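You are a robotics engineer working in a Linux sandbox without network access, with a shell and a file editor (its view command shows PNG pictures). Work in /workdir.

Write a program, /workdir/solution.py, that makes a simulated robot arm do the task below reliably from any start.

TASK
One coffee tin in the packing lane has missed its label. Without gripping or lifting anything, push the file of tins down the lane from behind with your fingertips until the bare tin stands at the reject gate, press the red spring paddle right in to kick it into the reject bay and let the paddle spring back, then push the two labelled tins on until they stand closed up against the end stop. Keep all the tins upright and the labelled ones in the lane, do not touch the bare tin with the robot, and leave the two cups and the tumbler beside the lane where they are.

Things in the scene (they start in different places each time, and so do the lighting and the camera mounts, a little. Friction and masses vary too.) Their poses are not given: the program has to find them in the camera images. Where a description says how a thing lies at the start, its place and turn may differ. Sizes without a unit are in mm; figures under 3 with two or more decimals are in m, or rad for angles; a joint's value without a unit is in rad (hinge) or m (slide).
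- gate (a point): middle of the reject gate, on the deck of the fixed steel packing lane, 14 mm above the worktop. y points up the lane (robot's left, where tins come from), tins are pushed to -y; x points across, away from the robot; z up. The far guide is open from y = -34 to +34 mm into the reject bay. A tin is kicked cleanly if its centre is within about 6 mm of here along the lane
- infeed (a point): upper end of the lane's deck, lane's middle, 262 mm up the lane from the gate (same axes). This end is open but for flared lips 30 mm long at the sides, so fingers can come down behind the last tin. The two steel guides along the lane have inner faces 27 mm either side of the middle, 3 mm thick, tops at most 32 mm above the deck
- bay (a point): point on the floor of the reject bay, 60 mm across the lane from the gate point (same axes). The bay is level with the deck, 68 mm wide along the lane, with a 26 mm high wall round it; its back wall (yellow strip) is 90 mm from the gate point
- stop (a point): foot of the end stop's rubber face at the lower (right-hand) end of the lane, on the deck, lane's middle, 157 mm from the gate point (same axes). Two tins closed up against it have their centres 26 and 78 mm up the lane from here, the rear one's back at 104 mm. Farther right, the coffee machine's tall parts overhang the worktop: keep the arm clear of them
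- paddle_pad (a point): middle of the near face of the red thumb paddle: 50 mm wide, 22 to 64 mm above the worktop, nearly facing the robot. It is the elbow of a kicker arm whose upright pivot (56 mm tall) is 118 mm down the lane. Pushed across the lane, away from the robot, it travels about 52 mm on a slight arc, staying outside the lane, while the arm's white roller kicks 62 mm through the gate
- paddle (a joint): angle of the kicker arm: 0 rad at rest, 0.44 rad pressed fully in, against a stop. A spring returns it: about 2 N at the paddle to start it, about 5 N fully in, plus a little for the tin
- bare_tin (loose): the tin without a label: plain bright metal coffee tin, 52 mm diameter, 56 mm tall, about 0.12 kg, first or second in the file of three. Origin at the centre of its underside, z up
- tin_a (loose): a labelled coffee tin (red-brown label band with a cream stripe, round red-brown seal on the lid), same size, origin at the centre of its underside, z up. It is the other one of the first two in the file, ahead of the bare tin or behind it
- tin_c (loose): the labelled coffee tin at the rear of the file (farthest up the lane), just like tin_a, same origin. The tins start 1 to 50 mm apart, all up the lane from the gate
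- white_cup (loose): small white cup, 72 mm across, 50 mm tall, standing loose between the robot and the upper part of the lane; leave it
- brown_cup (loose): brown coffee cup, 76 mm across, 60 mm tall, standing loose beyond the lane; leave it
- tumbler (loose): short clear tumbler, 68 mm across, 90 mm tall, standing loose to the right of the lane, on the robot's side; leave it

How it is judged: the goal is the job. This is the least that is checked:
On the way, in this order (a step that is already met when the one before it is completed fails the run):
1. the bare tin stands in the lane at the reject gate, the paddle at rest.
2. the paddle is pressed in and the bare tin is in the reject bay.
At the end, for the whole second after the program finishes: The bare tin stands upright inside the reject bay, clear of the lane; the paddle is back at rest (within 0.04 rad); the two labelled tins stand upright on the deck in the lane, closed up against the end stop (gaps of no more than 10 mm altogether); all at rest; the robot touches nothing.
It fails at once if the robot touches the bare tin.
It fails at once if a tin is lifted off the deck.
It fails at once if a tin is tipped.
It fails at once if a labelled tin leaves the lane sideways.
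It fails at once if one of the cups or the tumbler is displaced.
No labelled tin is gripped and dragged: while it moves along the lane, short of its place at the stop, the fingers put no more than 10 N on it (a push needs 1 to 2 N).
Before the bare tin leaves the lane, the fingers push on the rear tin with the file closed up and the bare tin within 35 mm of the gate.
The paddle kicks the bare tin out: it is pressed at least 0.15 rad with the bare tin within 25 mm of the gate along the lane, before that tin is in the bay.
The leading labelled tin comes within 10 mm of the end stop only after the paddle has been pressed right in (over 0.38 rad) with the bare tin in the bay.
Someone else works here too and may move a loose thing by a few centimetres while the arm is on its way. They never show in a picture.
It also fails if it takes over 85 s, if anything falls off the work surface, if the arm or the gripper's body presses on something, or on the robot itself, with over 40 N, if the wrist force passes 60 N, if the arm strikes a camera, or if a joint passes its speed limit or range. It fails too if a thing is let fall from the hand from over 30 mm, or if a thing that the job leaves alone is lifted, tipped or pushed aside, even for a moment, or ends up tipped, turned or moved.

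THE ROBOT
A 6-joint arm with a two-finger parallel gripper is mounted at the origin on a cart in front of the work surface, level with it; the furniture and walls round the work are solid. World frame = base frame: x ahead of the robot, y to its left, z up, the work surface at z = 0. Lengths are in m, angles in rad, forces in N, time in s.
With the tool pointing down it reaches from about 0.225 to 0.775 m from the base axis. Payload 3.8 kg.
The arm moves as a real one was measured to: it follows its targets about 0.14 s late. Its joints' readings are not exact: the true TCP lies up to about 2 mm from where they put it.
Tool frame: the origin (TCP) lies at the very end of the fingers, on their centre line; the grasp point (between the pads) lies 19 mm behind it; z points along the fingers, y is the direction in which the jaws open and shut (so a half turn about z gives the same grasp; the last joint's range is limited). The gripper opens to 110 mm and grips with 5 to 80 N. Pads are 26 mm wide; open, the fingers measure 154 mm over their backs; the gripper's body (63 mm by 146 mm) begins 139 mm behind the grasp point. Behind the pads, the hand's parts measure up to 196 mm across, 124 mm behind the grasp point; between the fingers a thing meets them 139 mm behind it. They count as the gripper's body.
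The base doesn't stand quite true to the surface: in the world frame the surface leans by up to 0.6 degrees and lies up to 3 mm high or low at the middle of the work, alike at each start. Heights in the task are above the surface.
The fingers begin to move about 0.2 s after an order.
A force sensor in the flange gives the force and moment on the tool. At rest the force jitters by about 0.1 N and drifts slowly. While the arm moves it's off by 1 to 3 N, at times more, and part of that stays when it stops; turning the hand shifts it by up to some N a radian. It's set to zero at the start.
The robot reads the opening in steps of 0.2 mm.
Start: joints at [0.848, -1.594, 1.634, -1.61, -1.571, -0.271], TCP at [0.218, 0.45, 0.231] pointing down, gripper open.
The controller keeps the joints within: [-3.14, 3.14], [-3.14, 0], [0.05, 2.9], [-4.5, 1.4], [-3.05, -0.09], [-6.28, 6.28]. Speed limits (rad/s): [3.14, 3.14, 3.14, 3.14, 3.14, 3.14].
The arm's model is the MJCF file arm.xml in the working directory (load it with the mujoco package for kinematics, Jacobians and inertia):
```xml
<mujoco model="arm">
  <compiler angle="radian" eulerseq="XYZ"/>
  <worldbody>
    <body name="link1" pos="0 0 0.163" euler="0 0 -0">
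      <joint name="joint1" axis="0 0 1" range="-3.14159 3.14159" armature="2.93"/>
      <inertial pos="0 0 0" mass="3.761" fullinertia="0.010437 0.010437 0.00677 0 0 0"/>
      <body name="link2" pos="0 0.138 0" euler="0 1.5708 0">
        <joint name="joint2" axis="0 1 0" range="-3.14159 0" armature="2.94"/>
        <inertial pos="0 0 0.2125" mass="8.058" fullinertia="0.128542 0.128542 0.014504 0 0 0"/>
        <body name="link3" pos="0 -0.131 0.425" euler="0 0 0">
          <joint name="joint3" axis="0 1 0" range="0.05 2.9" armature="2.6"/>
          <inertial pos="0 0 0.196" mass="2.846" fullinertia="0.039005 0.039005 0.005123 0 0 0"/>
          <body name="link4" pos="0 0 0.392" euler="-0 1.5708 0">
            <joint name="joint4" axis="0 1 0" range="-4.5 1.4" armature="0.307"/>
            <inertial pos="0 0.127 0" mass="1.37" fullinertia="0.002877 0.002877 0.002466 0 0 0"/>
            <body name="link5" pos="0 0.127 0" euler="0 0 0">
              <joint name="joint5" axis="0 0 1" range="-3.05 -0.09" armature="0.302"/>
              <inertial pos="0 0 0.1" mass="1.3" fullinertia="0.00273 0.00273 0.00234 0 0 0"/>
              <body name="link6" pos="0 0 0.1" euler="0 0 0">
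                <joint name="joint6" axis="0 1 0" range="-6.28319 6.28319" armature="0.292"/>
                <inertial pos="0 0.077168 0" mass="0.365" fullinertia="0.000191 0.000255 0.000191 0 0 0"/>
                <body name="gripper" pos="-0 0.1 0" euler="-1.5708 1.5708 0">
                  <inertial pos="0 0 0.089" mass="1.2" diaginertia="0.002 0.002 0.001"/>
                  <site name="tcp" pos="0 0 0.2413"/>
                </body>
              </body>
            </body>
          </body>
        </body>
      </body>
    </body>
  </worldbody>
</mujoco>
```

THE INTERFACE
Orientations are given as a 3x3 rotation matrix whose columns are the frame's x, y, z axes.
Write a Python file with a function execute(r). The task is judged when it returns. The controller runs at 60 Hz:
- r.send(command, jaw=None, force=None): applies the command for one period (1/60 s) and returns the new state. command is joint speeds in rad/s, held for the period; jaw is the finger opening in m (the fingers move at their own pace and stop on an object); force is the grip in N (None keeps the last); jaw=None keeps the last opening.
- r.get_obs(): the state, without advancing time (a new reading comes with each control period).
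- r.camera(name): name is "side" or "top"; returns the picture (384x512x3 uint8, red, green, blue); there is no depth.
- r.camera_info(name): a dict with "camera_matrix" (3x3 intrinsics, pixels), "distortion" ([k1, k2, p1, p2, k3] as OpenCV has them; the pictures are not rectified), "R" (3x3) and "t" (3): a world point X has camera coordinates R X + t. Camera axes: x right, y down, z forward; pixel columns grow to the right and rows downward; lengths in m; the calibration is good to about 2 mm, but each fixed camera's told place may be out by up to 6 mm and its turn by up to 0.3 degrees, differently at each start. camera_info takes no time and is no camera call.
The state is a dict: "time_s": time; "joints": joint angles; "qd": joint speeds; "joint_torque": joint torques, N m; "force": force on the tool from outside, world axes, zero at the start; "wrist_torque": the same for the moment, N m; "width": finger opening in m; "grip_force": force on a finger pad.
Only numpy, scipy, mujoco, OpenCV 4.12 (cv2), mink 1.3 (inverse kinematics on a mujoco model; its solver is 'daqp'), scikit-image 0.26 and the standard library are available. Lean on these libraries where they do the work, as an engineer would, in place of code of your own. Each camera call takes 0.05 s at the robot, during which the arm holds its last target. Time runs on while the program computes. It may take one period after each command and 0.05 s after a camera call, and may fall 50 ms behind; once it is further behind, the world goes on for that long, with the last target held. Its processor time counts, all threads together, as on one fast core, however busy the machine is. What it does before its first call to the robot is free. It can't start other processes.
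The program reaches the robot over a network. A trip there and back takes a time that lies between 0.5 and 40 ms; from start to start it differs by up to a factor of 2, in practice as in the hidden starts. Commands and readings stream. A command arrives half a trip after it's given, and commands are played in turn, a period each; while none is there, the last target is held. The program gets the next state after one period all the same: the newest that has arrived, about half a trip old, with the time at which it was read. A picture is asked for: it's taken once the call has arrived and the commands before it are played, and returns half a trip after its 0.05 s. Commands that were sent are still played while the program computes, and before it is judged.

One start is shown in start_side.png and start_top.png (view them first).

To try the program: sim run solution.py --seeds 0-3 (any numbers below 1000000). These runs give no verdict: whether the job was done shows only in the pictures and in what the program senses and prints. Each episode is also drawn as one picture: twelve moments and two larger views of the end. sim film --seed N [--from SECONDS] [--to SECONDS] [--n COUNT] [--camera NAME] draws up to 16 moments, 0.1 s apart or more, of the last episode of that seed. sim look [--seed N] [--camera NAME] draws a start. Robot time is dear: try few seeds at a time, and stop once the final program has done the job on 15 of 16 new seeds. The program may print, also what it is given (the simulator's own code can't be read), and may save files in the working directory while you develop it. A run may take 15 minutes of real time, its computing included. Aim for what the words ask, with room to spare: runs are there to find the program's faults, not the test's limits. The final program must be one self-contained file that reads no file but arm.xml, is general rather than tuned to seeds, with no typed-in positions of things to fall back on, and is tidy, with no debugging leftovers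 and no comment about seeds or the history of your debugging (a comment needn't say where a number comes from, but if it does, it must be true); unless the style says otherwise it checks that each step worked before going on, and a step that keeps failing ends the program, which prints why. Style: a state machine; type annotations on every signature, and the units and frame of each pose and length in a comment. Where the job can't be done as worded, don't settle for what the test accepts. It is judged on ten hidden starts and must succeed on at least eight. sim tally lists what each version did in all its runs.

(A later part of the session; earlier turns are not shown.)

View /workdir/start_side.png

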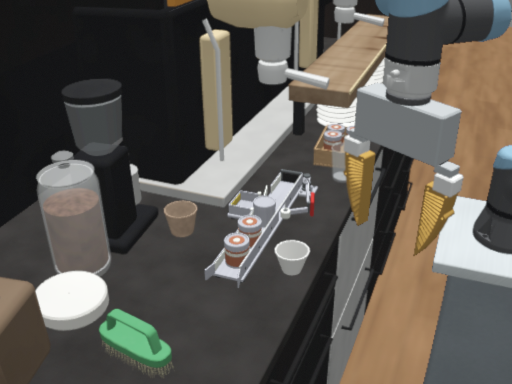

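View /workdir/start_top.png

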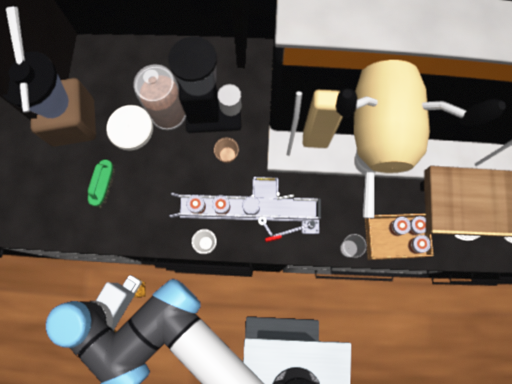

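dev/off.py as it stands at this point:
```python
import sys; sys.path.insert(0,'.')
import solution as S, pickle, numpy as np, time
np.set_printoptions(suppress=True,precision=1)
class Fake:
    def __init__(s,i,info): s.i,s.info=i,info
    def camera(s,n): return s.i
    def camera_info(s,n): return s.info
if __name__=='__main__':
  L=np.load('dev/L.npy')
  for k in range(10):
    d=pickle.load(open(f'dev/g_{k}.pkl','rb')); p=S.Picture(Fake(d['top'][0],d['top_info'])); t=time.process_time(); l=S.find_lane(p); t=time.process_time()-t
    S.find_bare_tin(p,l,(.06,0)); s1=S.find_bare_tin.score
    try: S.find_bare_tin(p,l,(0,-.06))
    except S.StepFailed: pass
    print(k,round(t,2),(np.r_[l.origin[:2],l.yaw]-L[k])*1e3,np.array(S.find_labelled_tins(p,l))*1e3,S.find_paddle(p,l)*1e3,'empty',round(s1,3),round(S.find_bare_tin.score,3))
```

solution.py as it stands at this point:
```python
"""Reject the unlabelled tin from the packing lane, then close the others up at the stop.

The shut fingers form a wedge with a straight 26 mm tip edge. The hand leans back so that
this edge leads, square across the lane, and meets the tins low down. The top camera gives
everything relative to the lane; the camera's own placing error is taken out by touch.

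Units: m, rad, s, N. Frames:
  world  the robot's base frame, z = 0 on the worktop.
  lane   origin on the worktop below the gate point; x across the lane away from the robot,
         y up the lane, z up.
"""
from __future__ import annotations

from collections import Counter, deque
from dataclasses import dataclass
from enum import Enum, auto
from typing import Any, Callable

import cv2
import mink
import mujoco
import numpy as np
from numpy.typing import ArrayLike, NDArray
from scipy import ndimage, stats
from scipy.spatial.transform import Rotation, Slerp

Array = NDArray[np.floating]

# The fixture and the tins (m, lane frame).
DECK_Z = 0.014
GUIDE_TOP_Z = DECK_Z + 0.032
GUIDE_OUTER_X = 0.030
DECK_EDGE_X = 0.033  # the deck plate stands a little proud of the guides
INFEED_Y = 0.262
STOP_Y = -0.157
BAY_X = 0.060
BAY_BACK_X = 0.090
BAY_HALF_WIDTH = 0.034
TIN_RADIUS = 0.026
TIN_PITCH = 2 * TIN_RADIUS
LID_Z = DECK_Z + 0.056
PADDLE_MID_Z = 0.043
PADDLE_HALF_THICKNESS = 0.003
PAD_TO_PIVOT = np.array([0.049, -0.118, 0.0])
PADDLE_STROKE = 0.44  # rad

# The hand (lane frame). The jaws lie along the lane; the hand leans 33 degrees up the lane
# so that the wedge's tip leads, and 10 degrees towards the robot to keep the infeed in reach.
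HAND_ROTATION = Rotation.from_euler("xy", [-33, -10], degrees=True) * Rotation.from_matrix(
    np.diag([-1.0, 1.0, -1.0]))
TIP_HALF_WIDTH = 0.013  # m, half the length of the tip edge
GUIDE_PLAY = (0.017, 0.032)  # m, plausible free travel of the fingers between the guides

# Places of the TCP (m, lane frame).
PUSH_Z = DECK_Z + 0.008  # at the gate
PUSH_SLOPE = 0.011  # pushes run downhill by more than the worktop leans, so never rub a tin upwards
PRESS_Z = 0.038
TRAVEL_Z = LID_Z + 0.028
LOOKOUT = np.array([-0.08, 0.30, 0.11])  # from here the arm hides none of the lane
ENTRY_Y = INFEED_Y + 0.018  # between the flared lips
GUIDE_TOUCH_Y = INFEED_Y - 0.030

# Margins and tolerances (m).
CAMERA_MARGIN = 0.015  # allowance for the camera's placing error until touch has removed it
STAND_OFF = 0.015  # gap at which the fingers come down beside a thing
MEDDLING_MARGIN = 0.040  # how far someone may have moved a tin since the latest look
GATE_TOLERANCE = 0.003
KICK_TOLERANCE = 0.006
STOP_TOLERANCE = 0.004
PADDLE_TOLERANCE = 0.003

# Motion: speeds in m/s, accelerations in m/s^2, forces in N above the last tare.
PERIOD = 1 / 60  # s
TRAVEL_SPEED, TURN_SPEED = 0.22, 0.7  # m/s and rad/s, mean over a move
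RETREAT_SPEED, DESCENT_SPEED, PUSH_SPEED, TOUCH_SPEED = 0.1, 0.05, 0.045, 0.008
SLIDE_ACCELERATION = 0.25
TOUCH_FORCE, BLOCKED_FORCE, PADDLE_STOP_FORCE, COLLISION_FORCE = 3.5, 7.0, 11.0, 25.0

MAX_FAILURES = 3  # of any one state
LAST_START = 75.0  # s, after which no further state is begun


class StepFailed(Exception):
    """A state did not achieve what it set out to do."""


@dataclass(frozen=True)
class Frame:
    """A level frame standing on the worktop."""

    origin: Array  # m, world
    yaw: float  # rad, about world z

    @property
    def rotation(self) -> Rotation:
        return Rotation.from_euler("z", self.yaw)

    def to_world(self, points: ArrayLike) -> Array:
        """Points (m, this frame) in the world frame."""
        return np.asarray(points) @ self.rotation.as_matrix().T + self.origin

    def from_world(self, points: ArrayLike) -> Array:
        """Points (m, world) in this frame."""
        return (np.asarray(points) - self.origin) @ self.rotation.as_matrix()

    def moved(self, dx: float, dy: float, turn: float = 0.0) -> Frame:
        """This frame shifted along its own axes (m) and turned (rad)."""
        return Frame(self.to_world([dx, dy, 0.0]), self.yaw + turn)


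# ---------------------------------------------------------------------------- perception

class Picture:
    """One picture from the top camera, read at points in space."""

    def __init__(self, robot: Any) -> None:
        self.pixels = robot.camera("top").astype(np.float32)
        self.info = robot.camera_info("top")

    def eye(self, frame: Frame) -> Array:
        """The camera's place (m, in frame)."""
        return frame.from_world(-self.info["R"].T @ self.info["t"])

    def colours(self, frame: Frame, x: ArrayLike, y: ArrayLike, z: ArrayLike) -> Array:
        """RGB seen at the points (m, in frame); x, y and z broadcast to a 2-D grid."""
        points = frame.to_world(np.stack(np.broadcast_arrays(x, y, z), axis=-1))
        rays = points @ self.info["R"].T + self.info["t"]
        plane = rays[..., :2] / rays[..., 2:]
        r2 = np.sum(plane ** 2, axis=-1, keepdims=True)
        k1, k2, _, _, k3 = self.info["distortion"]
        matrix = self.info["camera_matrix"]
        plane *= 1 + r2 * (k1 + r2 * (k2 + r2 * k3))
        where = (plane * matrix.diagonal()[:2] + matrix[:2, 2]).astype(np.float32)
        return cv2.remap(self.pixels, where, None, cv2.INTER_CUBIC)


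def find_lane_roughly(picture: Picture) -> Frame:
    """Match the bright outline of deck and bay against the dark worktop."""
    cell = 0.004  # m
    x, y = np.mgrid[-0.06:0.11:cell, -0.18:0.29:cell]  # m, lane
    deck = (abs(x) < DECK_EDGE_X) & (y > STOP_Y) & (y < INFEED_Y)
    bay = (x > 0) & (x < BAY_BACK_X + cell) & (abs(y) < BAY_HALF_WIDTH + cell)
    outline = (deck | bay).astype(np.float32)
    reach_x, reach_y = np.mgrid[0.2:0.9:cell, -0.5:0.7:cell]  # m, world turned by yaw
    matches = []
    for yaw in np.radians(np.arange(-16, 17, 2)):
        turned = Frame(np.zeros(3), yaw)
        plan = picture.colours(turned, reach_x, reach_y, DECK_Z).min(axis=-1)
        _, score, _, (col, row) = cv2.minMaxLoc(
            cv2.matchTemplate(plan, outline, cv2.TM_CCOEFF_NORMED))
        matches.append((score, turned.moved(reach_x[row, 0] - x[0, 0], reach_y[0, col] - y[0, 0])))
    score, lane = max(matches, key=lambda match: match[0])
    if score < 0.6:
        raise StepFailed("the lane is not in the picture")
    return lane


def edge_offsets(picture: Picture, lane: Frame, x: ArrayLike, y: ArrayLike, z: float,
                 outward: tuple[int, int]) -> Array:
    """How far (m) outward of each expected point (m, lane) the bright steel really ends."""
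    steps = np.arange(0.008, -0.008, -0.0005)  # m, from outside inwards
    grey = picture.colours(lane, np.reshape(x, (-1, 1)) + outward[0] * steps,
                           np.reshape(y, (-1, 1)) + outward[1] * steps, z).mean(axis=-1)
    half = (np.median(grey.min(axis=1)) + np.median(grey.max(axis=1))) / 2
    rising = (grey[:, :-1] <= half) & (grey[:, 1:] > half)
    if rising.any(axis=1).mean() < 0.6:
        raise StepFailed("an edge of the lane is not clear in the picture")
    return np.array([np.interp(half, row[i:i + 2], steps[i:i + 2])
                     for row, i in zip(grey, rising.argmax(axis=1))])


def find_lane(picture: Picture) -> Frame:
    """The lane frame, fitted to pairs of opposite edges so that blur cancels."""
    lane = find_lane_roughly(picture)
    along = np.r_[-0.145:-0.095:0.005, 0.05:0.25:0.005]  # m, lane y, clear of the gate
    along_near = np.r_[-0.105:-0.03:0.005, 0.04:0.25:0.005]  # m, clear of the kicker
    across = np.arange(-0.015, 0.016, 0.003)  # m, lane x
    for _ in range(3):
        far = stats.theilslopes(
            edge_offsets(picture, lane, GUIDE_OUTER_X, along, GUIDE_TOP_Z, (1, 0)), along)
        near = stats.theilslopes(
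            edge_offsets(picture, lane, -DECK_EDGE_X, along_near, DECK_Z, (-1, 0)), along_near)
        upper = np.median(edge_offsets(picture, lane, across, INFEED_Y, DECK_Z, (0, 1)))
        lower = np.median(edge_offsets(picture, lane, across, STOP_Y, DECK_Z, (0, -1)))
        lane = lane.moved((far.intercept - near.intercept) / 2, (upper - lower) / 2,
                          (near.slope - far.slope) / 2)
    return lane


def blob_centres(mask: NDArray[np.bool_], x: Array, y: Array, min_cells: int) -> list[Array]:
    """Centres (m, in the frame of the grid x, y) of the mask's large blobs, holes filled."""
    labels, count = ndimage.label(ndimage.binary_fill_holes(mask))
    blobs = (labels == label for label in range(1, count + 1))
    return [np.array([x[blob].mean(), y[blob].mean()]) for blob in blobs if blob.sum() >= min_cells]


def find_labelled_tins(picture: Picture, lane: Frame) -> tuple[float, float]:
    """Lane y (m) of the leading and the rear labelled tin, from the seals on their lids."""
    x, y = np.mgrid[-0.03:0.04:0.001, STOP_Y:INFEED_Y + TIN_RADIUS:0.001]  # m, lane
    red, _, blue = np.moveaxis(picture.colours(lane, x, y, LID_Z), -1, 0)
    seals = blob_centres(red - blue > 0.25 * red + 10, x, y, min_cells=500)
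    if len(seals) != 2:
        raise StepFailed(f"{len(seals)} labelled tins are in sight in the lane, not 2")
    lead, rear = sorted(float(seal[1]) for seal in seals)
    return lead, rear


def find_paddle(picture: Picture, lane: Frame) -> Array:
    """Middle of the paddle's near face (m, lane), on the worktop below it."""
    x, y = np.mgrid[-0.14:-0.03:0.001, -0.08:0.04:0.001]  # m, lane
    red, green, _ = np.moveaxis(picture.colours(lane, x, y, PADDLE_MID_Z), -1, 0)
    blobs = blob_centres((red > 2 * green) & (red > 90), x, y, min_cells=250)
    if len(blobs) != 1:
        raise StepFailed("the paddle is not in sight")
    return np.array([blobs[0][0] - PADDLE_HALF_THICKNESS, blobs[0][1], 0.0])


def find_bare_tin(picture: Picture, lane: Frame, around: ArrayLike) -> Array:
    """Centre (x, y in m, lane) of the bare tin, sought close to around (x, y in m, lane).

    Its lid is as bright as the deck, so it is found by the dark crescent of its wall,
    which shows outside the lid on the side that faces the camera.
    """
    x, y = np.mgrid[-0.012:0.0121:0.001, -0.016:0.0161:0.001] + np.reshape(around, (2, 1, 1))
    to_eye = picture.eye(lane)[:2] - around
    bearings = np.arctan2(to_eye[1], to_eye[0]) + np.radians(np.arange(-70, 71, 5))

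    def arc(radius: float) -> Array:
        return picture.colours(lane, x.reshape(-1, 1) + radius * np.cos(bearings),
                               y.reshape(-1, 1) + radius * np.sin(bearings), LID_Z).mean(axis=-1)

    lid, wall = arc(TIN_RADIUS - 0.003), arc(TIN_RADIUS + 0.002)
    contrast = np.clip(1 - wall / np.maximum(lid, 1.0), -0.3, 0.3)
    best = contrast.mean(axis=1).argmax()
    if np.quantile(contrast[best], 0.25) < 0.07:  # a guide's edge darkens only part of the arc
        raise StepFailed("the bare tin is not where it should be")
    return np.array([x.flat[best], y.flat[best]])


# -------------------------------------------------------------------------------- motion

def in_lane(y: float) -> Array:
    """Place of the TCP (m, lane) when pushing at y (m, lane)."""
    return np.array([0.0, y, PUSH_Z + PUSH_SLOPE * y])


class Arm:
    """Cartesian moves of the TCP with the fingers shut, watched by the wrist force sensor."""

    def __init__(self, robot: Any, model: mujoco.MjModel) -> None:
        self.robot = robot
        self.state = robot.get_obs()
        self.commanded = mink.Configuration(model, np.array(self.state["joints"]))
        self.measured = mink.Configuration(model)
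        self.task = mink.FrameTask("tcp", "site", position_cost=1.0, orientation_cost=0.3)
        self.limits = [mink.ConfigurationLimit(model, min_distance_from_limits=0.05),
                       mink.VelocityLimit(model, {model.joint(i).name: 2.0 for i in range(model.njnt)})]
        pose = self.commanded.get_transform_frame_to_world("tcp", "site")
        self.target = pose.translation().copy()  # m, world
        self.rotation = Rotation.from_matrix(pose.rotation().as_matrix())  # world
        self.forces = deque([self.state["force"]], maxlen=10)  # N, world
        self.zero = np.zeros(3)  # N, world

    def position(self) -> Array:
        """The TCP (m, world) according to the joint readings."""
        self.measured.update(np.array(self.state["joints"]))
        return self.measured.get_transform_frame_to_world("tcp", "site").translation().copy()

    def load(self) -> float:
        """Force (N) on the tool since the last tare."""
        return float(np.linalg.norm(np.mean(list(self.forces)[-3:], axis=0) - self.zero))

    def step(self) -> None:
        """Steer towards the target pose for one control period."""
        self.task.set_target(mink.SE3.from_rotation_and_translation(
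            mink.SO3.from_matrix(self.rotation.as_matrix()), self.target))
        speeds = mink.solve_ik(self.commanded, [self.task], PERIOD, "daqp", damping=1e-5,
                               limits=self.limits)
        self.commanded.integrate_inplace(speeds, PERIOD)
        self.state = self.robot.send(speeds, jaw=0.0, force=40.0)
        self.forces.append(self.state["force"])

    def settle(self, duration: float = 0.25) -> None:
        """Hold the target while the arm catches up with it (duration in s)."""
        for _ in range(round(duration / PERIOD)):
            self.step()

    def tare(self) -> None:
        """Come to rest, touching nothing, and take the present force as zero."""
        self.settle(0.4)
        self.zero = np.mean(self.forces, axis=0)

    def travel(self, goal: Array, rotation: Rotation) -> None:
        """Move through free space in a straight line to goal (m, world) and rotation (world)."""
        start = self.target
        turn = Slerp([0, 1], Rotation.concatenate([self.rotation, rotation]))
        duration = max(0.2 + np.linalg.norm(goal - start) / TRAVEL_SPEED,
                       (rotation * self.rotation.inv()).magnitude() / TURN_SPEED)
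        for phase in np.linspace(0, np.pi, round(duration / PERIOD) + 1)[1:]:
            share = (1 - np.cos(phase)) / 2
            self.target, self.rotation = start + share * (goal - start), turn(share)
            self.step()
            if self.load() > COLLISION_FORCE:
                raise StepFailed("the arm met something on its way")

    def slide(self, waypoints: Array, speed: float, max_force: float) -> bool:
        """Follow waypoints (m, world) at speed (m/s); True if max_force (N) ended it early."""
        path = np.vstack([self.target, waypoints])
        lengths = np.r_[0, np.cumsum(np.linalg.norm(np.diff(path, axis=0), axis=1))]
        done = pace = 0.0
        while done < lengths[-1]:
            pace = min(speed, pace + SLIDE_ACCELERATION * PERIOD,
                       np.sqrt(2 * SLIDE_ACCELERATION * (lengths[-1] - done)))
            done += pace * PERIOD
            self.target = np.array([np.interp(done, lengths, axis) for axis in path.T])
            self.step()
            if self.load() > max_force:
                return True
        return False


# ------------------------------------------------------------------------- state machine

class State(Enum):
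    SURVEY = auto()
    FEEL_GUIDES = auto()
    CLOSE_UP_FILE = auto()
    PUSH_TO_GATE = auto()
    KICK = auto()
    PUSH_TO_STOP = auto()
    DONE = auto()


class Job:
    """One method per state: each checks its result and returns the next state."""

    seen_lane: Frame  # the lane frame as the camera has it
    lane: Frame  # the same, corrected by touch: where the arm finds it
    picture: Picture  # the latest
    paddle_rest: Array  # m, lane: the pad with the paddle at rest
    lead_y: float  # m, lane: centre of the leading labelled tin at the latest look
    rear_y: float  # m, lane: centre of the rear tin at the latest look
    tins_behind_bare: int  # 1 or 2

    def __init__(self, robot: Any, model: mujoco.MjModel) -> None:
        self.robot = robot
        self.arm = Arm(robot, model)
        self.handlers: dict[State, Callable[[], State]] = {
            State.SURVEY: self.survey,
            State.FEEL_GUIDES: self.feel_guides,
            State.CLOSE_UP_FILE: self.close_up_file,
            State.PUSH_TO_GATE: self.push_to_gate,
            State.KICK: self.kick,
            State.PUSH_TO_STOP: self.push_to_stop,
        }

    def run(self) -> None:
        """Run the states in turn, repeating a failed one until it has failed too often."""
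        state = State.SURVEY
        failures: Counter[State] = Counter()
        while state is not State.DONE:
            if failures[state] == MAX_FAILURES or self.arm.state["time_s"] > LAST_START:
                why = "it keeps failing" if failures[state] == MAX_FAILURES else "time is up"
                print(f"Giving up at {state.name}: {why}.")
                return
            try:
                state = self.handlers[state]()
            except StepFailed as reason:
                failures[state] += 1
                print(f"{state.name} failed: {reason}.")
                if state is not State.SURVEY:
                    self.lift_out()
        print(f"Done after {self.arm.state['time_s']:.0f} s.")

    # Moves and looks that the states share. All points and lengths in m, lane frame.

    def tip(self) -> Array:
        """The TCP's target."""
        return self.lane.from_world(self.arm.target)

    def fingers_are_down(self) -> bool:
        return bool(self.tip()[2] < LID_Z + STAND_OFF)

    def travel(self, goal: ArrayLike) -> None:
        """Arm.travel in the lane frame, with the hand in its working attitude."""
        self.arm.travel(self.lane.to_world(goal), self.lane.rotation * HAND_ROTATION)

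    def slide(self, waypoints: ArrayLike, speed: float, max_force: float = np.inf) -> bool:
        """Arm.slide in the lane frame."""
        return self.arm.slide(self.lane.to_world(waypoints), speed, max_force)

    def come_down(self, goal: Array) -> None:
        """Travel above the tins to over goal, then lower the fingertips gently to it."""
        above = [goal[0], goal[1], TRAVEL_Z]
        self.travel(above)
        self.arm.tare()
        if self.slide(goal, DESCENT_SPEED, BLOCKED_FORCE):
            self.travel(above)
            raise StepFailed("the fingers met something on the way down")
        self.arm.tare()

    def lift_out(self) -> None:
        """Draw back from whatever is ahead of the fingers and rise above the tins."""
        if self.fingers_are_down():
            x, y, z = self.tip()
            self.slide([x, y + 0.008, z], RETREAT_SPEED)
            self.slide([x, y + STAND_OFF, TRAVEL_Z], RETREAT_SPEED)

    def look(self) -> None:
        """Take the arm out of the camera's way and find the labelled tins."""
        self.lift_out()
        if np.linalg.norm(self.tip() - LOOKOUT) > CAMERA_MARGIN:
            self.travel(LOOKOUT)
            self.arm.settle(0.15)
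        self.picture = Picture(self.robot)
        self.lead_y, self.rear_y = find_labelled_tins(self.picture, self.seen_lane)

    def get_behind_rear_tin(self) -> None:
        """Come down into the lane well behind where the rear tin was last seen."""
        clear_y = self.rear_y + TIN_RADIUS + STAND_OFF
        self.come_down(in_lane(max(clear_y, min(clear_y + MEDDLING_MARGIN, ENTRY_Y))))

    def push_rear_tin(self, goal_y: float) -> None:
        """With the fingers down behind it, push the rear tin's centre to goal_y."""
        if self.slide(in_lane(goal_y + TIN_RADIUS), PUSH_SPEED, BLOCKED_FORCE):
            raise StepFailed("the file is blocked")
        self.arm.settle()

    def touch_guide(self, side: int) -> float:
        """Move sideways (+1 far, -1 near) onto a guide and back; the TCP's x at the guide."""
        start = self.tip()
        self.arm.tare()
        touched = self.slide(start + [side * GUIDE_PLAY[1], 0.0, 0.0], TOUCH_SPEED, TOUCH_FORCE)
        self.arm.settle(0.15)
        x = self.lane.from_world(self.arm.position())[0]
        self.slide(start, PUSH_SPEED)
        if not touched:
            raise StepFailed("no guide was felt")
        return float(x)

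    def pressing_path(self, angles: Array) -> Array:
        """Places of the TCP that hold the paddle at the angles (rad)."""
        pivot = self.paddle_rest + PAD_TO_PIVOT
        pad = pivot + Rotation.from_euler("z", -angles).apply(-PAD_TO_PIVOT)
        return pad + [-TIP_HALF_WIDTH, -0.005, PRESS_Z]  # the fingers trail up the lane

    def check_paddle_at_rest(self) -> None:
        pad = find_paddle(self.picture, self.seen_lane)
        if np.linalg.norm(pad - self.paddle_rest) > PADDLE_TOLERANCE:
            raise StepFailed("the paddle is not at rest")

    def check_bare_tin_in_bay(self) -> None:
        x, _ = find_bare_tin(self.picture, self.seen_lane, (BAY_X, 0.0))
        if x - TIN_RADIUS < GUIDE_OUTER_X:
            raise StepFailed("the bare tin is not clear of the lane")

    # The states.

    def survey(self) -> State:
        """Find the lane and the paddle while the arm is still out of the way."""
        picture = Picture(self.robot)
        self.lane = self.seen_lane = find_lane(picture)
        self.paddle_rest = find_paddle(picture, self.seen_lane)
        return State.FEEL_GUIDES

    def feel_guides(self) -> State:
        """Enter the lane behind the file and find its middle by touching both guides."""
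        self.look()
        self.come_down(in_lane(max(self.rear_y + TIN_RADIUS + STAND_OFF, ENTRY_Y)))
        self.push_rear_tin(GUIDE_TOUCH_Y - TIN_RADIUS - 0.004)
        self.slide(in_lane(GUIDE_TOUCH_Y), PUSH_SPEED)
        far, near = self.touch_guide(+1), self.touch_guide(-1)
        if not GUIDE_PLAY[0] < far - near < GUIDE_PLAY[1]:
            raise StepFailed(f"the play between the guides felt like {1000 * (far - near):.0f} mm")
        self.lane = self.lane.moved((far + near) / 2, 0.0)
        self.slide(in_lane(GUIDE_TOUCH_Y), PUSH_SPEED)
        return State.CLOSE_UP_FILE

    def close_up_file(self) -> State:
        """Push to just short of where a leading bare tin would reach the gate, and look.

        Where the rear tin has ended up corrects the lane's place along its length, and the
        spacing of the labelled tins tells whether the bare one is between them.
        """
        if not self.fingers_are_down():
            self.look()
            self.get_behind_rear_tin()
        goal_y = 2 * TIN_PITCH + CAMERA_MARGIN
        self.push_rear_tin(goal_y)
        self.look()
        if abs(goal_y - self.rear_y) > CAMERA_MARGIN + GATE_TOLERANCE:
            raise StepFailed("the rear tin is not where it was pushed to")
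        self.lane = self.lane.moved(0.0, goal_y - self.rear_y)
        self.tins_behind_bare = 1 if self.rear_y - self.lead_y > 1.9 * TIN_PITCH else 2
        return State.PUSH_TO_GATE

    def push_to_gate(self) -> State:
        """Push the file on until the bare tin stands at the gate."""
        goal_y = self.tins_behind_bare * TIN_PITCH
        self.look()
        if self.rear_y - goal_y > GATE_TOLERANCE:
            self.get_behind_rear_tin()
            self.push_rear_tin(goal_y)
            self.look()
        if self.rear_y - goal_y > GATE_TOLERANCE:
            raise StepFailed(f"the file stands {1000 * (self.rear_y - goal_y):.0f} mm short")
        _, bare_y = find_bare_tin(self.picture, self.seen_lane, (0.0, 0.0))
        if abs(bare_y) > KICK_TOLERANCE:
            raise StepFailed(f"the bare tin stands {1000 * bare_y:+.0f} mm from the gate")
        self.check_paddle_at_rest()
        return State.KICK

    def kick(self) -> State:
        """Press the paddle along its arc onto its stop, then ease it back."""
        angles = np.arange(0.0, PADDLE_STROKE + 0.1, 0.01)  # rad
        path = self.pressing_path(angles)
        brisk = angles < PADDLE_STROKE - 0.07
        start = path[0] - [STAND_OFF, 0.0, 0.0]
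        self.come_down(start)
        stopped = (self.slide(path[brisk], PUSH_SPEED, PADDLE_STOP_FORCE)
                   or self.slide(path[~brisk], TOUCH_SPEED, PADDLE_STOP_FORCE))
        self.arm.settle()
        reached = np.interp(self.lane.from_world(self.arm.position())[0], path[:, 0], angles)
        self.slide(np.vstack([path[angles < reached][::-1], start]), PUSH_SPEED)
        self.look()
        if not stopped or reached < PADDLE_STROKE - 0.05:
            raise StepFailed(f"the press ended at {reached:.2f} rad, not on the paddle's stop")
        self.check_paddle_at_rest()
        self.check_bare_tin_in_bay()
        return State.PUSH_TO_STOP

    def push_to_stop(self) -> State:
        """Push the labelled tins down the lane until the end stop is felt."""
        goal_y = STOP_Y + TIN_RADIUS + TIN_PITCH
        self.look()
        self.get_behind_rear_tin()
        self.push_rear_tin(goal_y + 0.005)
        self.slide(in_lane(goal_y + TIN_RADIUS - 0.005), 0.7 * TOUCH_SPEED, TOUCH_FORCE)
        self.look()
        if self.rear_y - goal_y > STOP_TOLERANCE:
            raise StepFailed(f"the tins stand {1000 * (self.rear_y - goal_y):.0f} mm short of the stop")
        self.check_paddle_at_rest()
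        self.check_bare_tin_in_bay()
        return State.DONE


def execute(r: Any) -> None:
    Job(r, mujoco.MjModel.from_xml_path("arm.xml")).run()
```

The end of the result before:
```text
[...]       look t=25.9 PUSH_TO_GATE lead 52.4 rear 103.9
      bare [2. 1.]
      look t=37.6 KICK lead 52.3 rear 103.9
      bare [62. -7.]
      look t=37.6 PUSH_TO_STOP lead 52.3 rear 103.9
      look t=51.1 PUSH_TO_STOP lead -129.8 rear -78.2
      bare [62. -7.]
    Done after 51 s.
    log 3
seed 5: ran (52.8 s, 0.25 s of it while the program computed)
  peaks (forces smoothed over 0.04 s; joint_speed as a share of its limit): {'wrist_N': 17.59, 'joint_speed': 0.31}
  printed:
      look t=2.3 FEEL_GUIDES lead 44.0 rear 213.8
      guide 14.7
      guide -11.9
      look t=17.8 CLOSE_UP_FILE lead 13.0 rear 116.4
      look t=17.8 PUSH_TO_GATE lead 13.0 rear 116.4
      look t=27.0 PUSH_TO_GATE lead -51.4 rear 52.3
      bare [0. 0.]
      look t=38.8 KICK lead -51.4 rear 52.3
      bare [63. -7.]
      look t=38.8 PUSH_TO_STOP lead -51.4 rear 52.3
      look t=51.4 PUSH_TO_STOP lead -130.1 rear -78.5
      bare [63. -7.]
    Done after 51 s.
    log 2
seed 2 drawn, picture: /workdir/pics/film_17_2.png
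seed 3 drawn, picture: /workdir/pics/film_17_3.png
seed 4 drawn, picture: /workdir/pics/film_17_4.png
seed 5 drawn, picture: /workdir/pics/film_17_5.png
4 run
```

```bash
cd /workdir; sim tally; cat > dev/chk.py <<'E'
import sys; sys.path[:0]=['.','dev']
import solution as S, pickle, numpy as np, cv2
from off import Fake
np.set_printoptions(suppress=True,precision=2)
rows=[]
for k in sys.argv[1:]:
    d=pickle.load(open(f'dev/r_{k}.pkl','rb')); l=S.Frame(*d['seen']); x,y=np.mgrid[.27:-.19:-.0016,.33:-.42:-.0016]
    a,b=[S.Picture(Fake(d['pics'][j][0],d['info'])).colours(l,x,y,.04) for j in (0,-1)]
    rows.append(np.hstack([a,b,abs(a-b)*2]))
    ll=S.Frame(*d['lane']); out=[]
    for st in('CLOSE_UP_FILE','PUSH_TO_GATE','PUSH_TO_STOP'):
        F=np.array([e[4] for e in d['log'] if e[1]==st and ll.from_world(e[2])[2]<.026])@ll.rotation.as_matrix()
        out+= [F.mean(0),np.linalg.norm(F,axis=1).max().round(1)]
    print(k,*out,'q3min',min(e[3][2] for e in d['log']))
cv2.imwrite('dev/a.png',np.clip(np.vstack(rows),0,255).astype(np.uint8)[...,::-1])
E
python dev/chk.py 0 1 2 3 4 5
```

View /workdir/dev/a.png

```text
version 1, dev/grab.py: 2 runs, on seeds 0-1; peak wrist force 0 N, highest fall 0 mm, largest shift of a thing to be left alone 0 mm
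version 2, dev/grab.py: 8 runs, on seeds 2-9; peak wrist force 0 N, highest fall 0 mm, largest shift of a thing to be left alone 0 mm
version 3, dev/exp1.py: 1 runs, on seeds 0; peak wrist force 8 N, highest fall 0 mm, largest shift of a thing to be left alone 0 mm
version 4, dev/wrap.py: 2 runs, on seeds 0-1; peak wrist force 18 N, highest fall 0 mm, largest shift of a thing to be left alone 0 mm
version 5, dev/wrap.py: 4 runs, on seeds 2-5; peak wrist force 18 N, highest fall 0 mm, largest shift of a thing to be left alone 0 mm
The program as it stands hasn't run.
0 [ 0.34  0.46 -0.3 ] 2.6 [-0.1   0.63 -0.44] 4.1 [ 0.01  0.74 -0.77] 6.0 q3min 1.1075760000000001
1 [ 0.34  1.03 -0.49] 3.2 [ 0.03  0.75 -0.53] 3.7 [-0.1   0.91 -0.93] 5.6 q3min 0.916536
2 [-0.84  0.78  0.37] 2.3 [ 0.09  0.86 -0.46] 2.8 [ 0.29  1.1  -0.01] 6.0 q3min 1.066032
3 [-0.26  0.98  0.32] 2.5 [ 0.6   0.45 -0.29] 2.7 [-0.22  1.14  0.01] 6.2 q3min 0.97182
4 [-0.62  1.32  0.41] 3.3 [0.11 0.87 0.  ] 2.9 [ 0.12  1.24 -0.36] 6.8 q3min 1.243764
5 [-0.35  1.14  0.07] 2.9 [0.18 0.18 0.15] 2.6 [-0.08  1.01 -0.6 ] 5.9 q3min 0.789216
```

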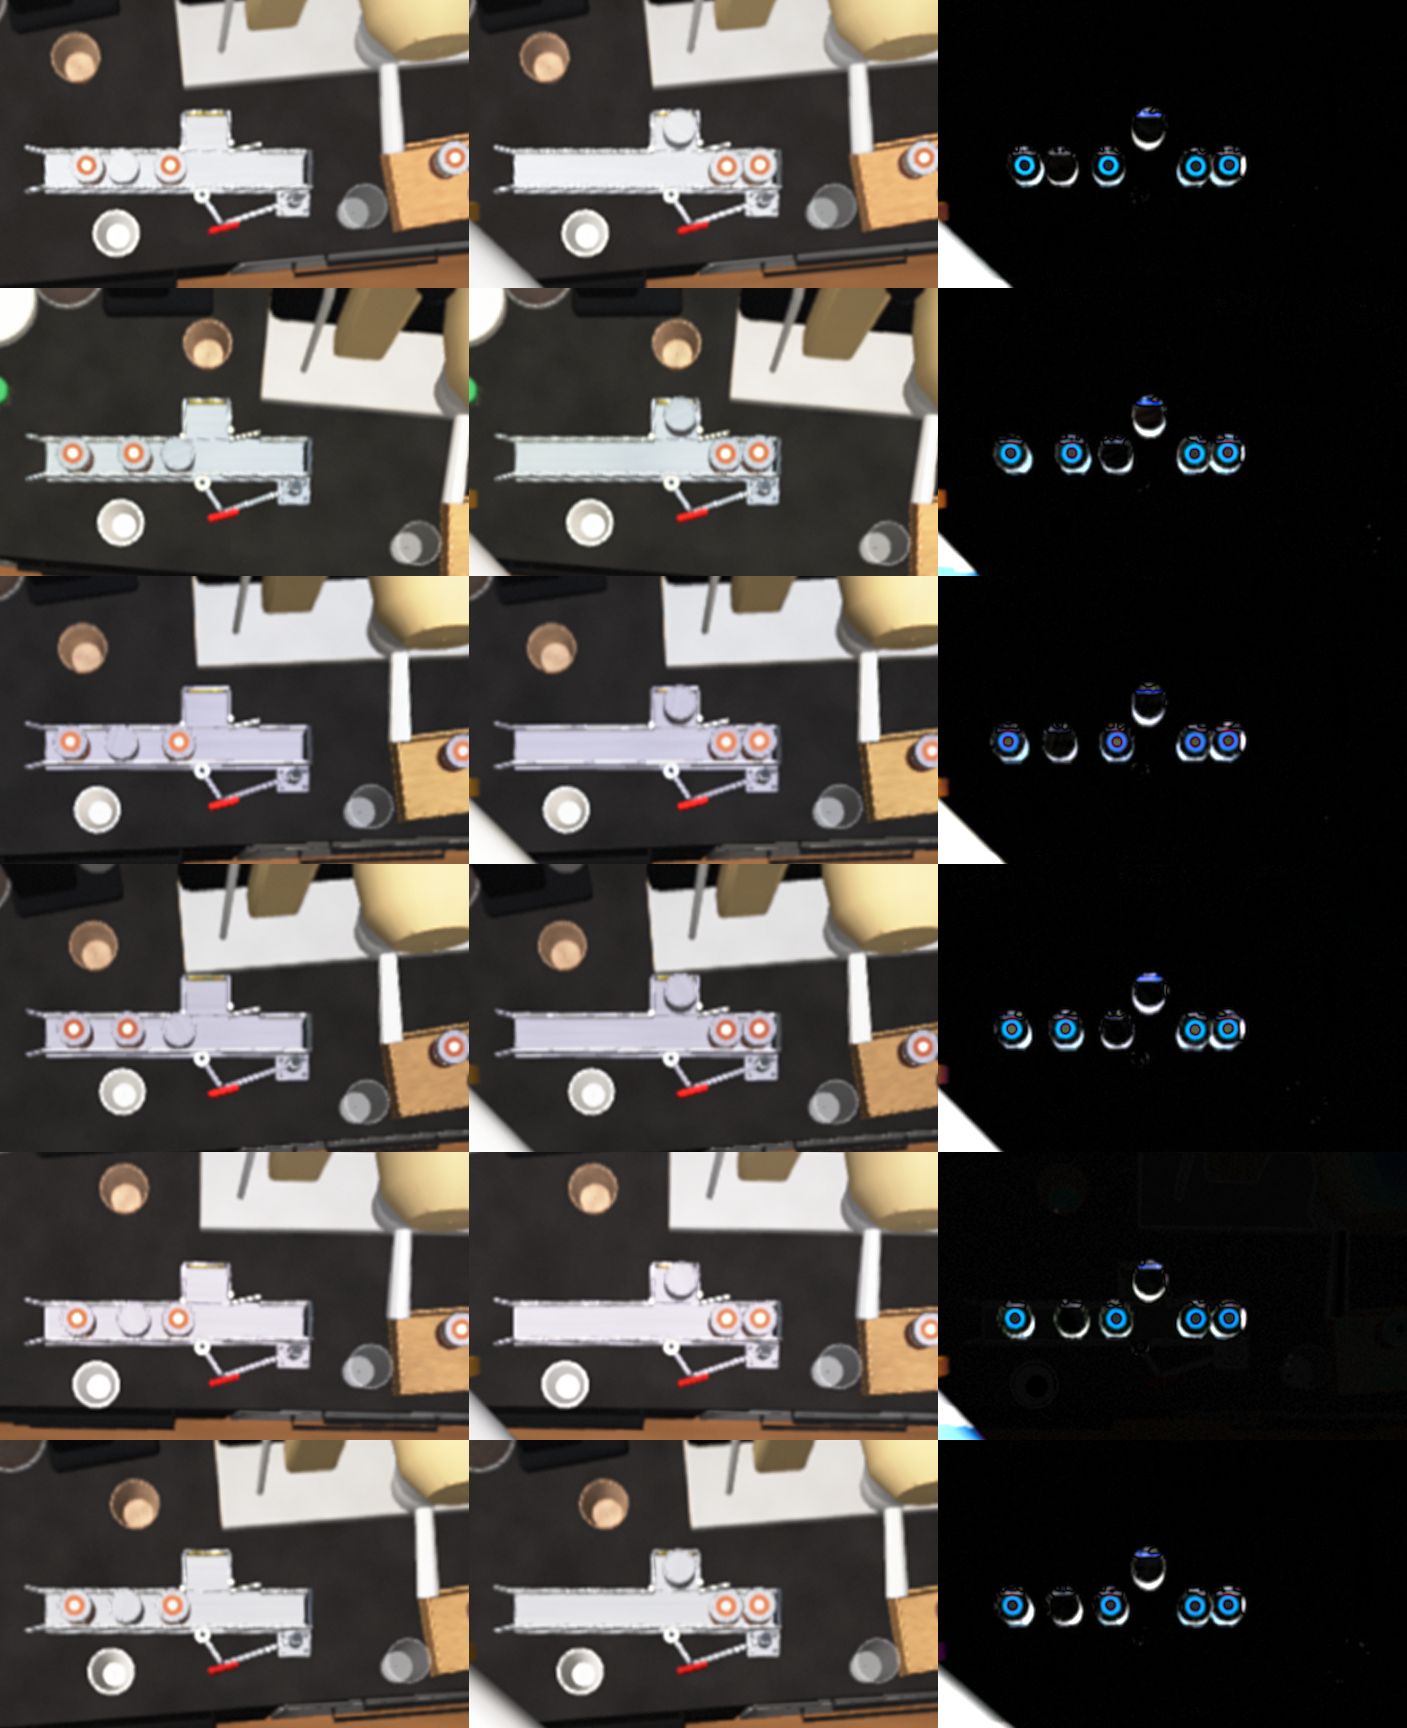

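```bash
cd /workdir; python - <<'E'
s=open('solution.py').read()
def R(a,b):
    global s
    assert s.count(a)==1,a
    s=s.replace(a,b)
R("PUSH_SLOPE = 0.011  # pushes run downhill by more than the worktop leans, so never rub a tin upwards","PUSH_SLOPE = 0.011  # m/m downhill: more than the worktop leans, so as not to rub a tin upwards")
R("""        self.limits = [mink.ConfigurationLimit(model, min_distance_from_limits=0.05),
                       mink.VelocityLimit(model, {model.joint(i).name: 2.0 for i in range(model.njnt)})]
""","""        joint_speeds = {model.joint(i).name: MAX_JOINT_SPEED for i in range(model.njnt)}
        self.limits = [mink.ConfigurationLimit(model, min_distance_from_limits=0.05),
                       mink.VelocityLimit(model, joint_speeds)]
""")
R("PERIOD = 1 / 60  # s\n","PERIOD = 1 / 60  # s\nMAX_JOINT_SPEED = 2.0  # rad/s\n")
R("""        if self.rear_y - goal_y > STOP_TOLERANCE:
            raise StepFailed(f"the tins stand {1000 * (self.rear_y - goal_y):.0f} mm short of the stop")
""","""        gaps = self.rear_y - goal_y
        if gaps > STOP_TOLERANCE:
            raise StepFailed(f"the tins stand {1000 * gaps:.0f} mm short of the stop")
""")
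R("""    x, y = np.mgrid[-0.012:0.0121:0.001, -0.016:0.0161:0.001] + np.reshape(around, (2, 1, 1))
""","""    window = np.mgrid[-0.012:0.0121:0.001, -0.016:0.0161:0.001]  # m, lane axes
    x, y = window + np.reshape(around, (2, 1, 1))
""")
R("""    def arc(radius: float) -> Array:
""","""    def arc(radius: float) -> Array:
        \"\"\"Brightness along the bearings at radius (m) from each candidate centre.\"\"\"
""")
R("    # The states.\n","    # The states. All points and lengths in m, lane frame.\n")
R("PADDLE_HALF_THICKNESS = 0.003\nPAD_TO_PIVOT = np.array([0.049, -0.118, 0.0])\n","PADDLE_HALF_THICKNESS = 0.003\nPAD_TO_PIVOT = np.array([0.049, -0.118, 0.0])  # with the paddle at rest\n")
open('solution.py','w').write(s)
E
sed -n 1,85p solution.py; grep -n print solution.py; awk 'length>100' solution.py; sim run solution.py --seeds 100-103
```

```text
"""Reject the unlabelled tin from the packing lane, then close the others up at the stop.

The shut fingers form a wedge with a straight 26 mm tip edge. The hand leans back so that
this edge leads, square across the lane, and meets the tins low down. The top camera gives
everything relative to the lane; the camera's own placing error is taken out by touch.

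Units: m, rad, s, N. Frames:
  world  the robot's base frame, z = 0 on the worktop.
  lane   origin on the worktop below the gate point; x across the lane away from the robot,
         y up the lane, z up.
"""
from __future__ import annotations

from collections import Counter, deque
from dataclasses import dataclass
from enum import Enum, auto
from typing import Any, Callable

import cv2
import mink
import mujoco
import numpy as np
from numpy.typing import ArrayLike, NDArray
from scipy import ndimage, stats
from scipy.spatial.transform import Rotation, Slerp

Array = NDArray[np.floating]

# The fixture and the tins (m, lane frame).
DECK_Z = 0.014
GUIDE_TOP_Z = DECK_Z + 0.032
GUIDE_OUTER_X = 0.030
DECK_EDGE_X = 0.033  # the deck plate stands a little proud of the guides
INFEED_Y = 0.262
STOP_Y = -0.157
BAY_X = 0.060
BAY_BACK_X = 0.090
BAY_HALF_WIDTH = 0.034
TIN_RADIUS = 0.026
TIN_PITCH = 2 * TIN_RADIUS
LID_Z = DECK_Z + 0.056
PADDLE_MID_Z = 0.043
PADDLE_HALF_THICKNESS = 0.003
PAD_TO_PIVOT = np.array([0.049, -0.118, 0.0])  # with the paddle at rest
PADDLE_STROKE = 0.44  # rad

# The hand (lane frame). The jaws lie along the lane; the hand leans 33 degrees up the lane
# so that the wedge's tip leads, and 10 degrees towards the robot to keep the infeed in reach.
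HAND_ROTATION = Rotation.from_euler("xy", [-33, -10], degrees=True) * Rotation.from_matrix(
    np.diag([-1.0, 1.0, -1.0]))
TIP_HALF_WIDTH = 0.013  # m, half the length of the tip edge
GUIDE_PLAY = (0.017, 0.032)  # m, plausible free travel of the fingers between the guides

# Places of the TCP (m, lane frame).
PUSH_Z = DECK_Z + 0.008  # at the gate
PUSH_SLOPE = 0.011  # m/m downhill: more than the worktop leans, so as not to rub a tin upwards
PRESS_Z = 0.038
TRAVEL_Z = LID_Z + 0.028
LOOKOUT = np.array([-0.08, 0.30, 0.11])  # from here the arm hides none of the lane
ENTRY_Y = INFEED_Y + 0.018  # between the flared lips
GUIDE_TOUCH_Y = INFEED_Y - 0.030

# Margins and tolerances (m).
CAMERA_MARGIN = 0.015  # allowance for the camera's placing error until touch has removed it
STAND_OFF = 0.015  # gap at which the fingers come down beside a thing
MEDDLING_MARGIN = 0.040  # how far someone may have moved a tin since the latest look
GATE_TOLERANCE = 0.003
KICK_TOLERANCE = 0.006
STOP_TOLERANCE = 0.004
PADDLE_TOLERANCE = 0.003

# Motion: speeds in m/s, accelerations in m/s^2, forces in N above the last tare.
PERIOD = 1 / 60  # s
MAX_JOINT_SPEED = 2.0  # rad/s
TRAVEL_SPEED, TURN_SPEED = 0.22, 0.7  # m/s and rad/s, mean over a move
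RETREAT_SPEED, DESCENT_SPEED, PUSH_SPEED, TOUCH_SPEED = 0.1, 0.05, 0.045, 0.008
SLIDE_ACCELERATION = 0.25
TOUCH_FORCE, BLOCKED_FORCE, PADDLE_STOP_FORCE, COLLISION_FORCE = 3.5, 7.0, 11.0, 25.0

MAX_FAILURES = 3  # of any one state
LAST_START = 75.0  # s, after which no further state is begun


class StepFailed(Exception):
    """A state did not achieve what it set out to do."""
368:                print(f"Giving up at {state.name}: {why}.")
374:                print(f"{state.name} failed: {reason}.")
377:        print(f"Done after {self.arm.state['time_s']:.0f} s.")
seed 100: ran (52.24 s, 0.15 s of it while the program computed)
  peaks (forces smoothed over 0.04 s; joint_speed as a share of its limit): {'wrist_N': 15.71, 'joint_speed': 0.3}
  printed:
    Done after 51 s.
seed 101: ran (52.38 s, 0.13 s of it while the program computed)
  peaks (forces smoothed over 0.04 s; joint_speed as a share of its limit): {'wrist_N': 16.18, 'joint_speed': 0.32}
  printed:
    Done after 51 s.
seed 102: ran (52.59 s, 0.14 s of it while the program computed)
  peaks (forces smoothed over 0.04 s; joint_speed as a share of its limit): {'wrist_N': 16.37, 'joint_speed': 0.32}
  printed:
    Done after 51 s.
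seed 103: ran (52.24 s, 0.14 s of it while the program computed)
  peaks (forces smoothed over 0.04 s; joint_speed as a share of its limit): {'wrist_N': 17.42, 'joint_speed': 0.32}
  printed:
    Done after 51 s.
seed 100 drawn, picture: /workdir/pics/film_21_100.png
seed 101 drawn, picture: /workdir/pics/film_21_101.png
seed 102 drawn, picture: /workdir/pics/film_21_102.png
seed 103 drawn, picture: /workdir/pics/film_21_103.png
4 run
```

```bash
cd /workdir; sim run solution.py --seeds 104-109 | grep -v drawn
```

```text
seed 104: ran (52.78 s, 0.13 s of it while the program computed)
  peaks (forces smoothed over 0.04 s; joint_speed as a share of its limit): {'wrist_N': 16.6, 'joint_speed': 0.32}
  printed:
    Done after 51 s.
seed 105: ran (52.53 s, 0.18 s of it while the program computed)
  peaks (forces smoothed over 0.04 s; joint_speed as a share of its limit): {'wrist_N': 16.16, 'joint_speed': 0.33}
  printed:
    Done after 51 s.
seed 106: ran (52.54 s, 0.16 s of it while the program computed)
  peaks (forces smoothed over 0.04 s; joint_speed as a share of its limit): {'wrist_N': 16.41, 'joint_speed': 0.3}
  printed:
    Done after 51 s.
seed 107: ran (52.43 s, 0.16 s of it while the program computed)
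  peaks (forces smoothed over 0.04 s; joint_speed as a share of its limit): {'wrist_N': 16.62, 'joint_speed': 0.31}
  printed:
    Done after 51 s.
seed 108: ran (52.0 s, 0.14 s of it while the program computed)
  peaks (forces smoothed over 0.04 s; joint_speed as a share of its limit): {'wrist_N': 16.86, 'joint_speed': 0.32}
  printed:
    Done after 51 s.
seed 109: ran (52.13 s, 0.12 s of it while the program computed)
  peaks (forces smoothed over 0.04 s; joint_speed as a share of its limit): {'wrist_N': 17.06, 'joint_speed': 0.31}
  printed:
    Done after 51 s.
6 run
```

```bash
cd /workdir; sim run solution.py --seeds 110-115 | grep -v drawn; sim tally | tail -2; python - <<'E'
import cv2,glob,numpy as np
T=[]
for s in range(100,116):
    im=cv2.imread(glob.glob(f'pics/film_*_{s}.png')[0])[675+130:675+300,160:440]
    im=cv2.resize(im,None,fx=1.7,fy=1.7,interpolation=cv2.INTER_CUBIC); cv2.putText(im,str(s),(5,20),0,.7,(0,255,255),2); T.append(im)
cv2.imwrite('dev/a.png',np.vstack([np.hstack(T[i:i+4]) for i in range(0,16,4)]))
E
```

View /workdir/dev/a.png

```text
seed 110: ran (52.6 s, 0.12 s of it while the program computed)
  peaks (forces smoothed over 0.04 s; joint_speed as a share of its limit): {'wrist_N': 16.27, 'joint_speed': 0.32}
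  printed:
    Done after 51 s.
seed 111: ran (52.64 s, 0.15 s of it while the program computed)
  peaks (forces smoothed over 0.04 s; joint_speed as a share of its limit): {'wrist_N': 17.91, 'joint_speed': 0.32}
  printed:
    Done after 51 s.
seed 112: ran (52.31 s, 0.14 s of it while the program computed)
  peaks (forces smoothed over 0.04 s; joint_speed as a share of its limit): {'wrist_N': 16.3, 'joint_speed': 0.33}
  printed:
    Done after 51 s.
seed 113: ran (52.43 s, 0.12 s of it while the program computed)
  peaks (forces smoothed over 0.04 s; joint_speed as a share of its limit): {'wrist_N': 16.99, 'joint_speed': 0.32}
  printed:
    Done after 51 s.
seed 114: ran (51.88 s, 0.15 s of it while the program computed)
  peaks (forces smoothed over 0.04 s; joint_speed as a share of its limit): {'wrist_N': 17.32, 'joint_speed': 0.31}
  printed:
    Done after 51 s.
seed 115: ran (52.45 s, 0.12 s of it while the program computed)
  peaks (forces smoothed over 0.04 s; joint_speed as a share of its limit): {'wrist_N': 16.45, 'joint_speed': 0.33}
  printed:
    Done after 51 s.
6 run
version 5, dev/wrap.py: 4 runs, on seeds 2-5; peak wrist force 18 N, highest fall 0 mm, largest shift of a thing to be left alone 0 mm
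version 6, solution.py as it stands: 16 runs, on seeds 100-115; peak wrist force 18 N, highest fall 0 mm, largest shift of a thing to be left alone 0 mm
```

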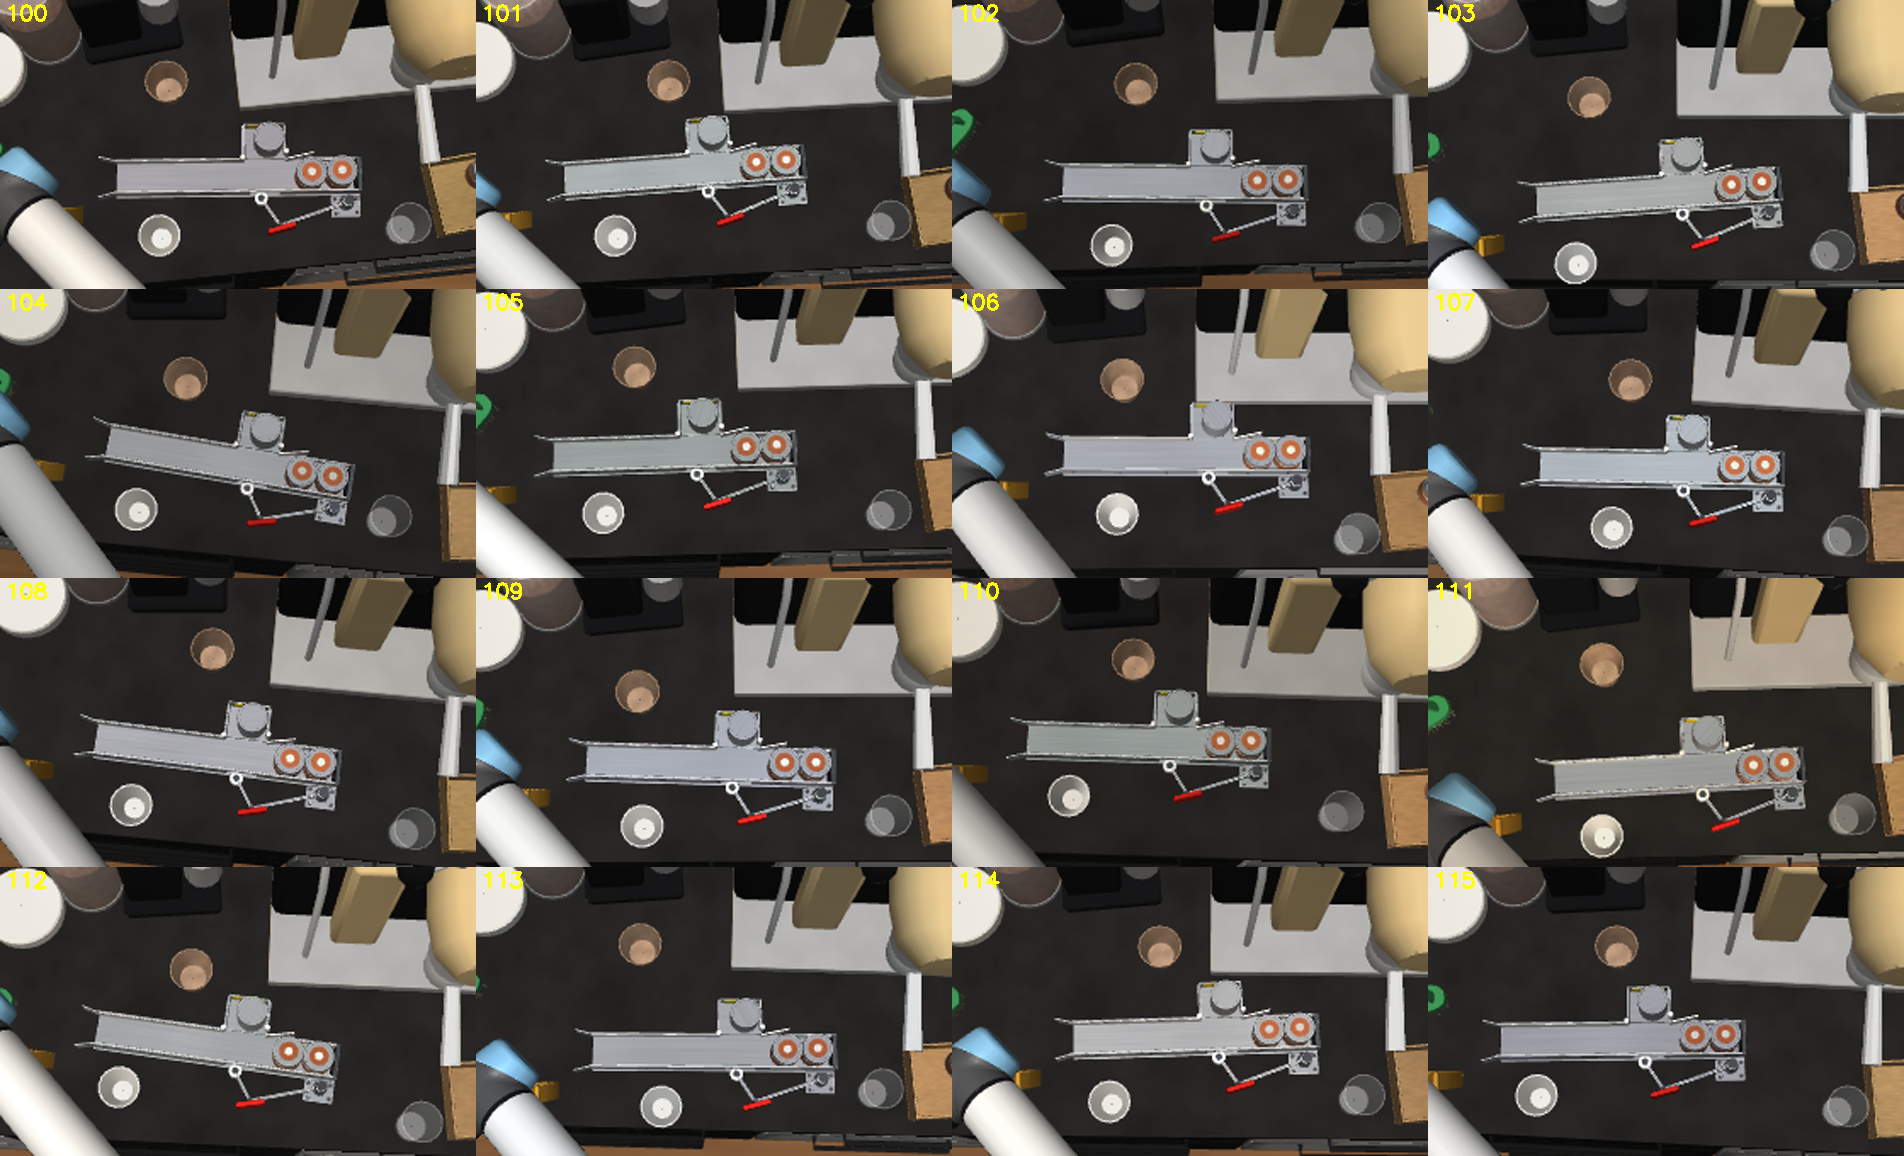

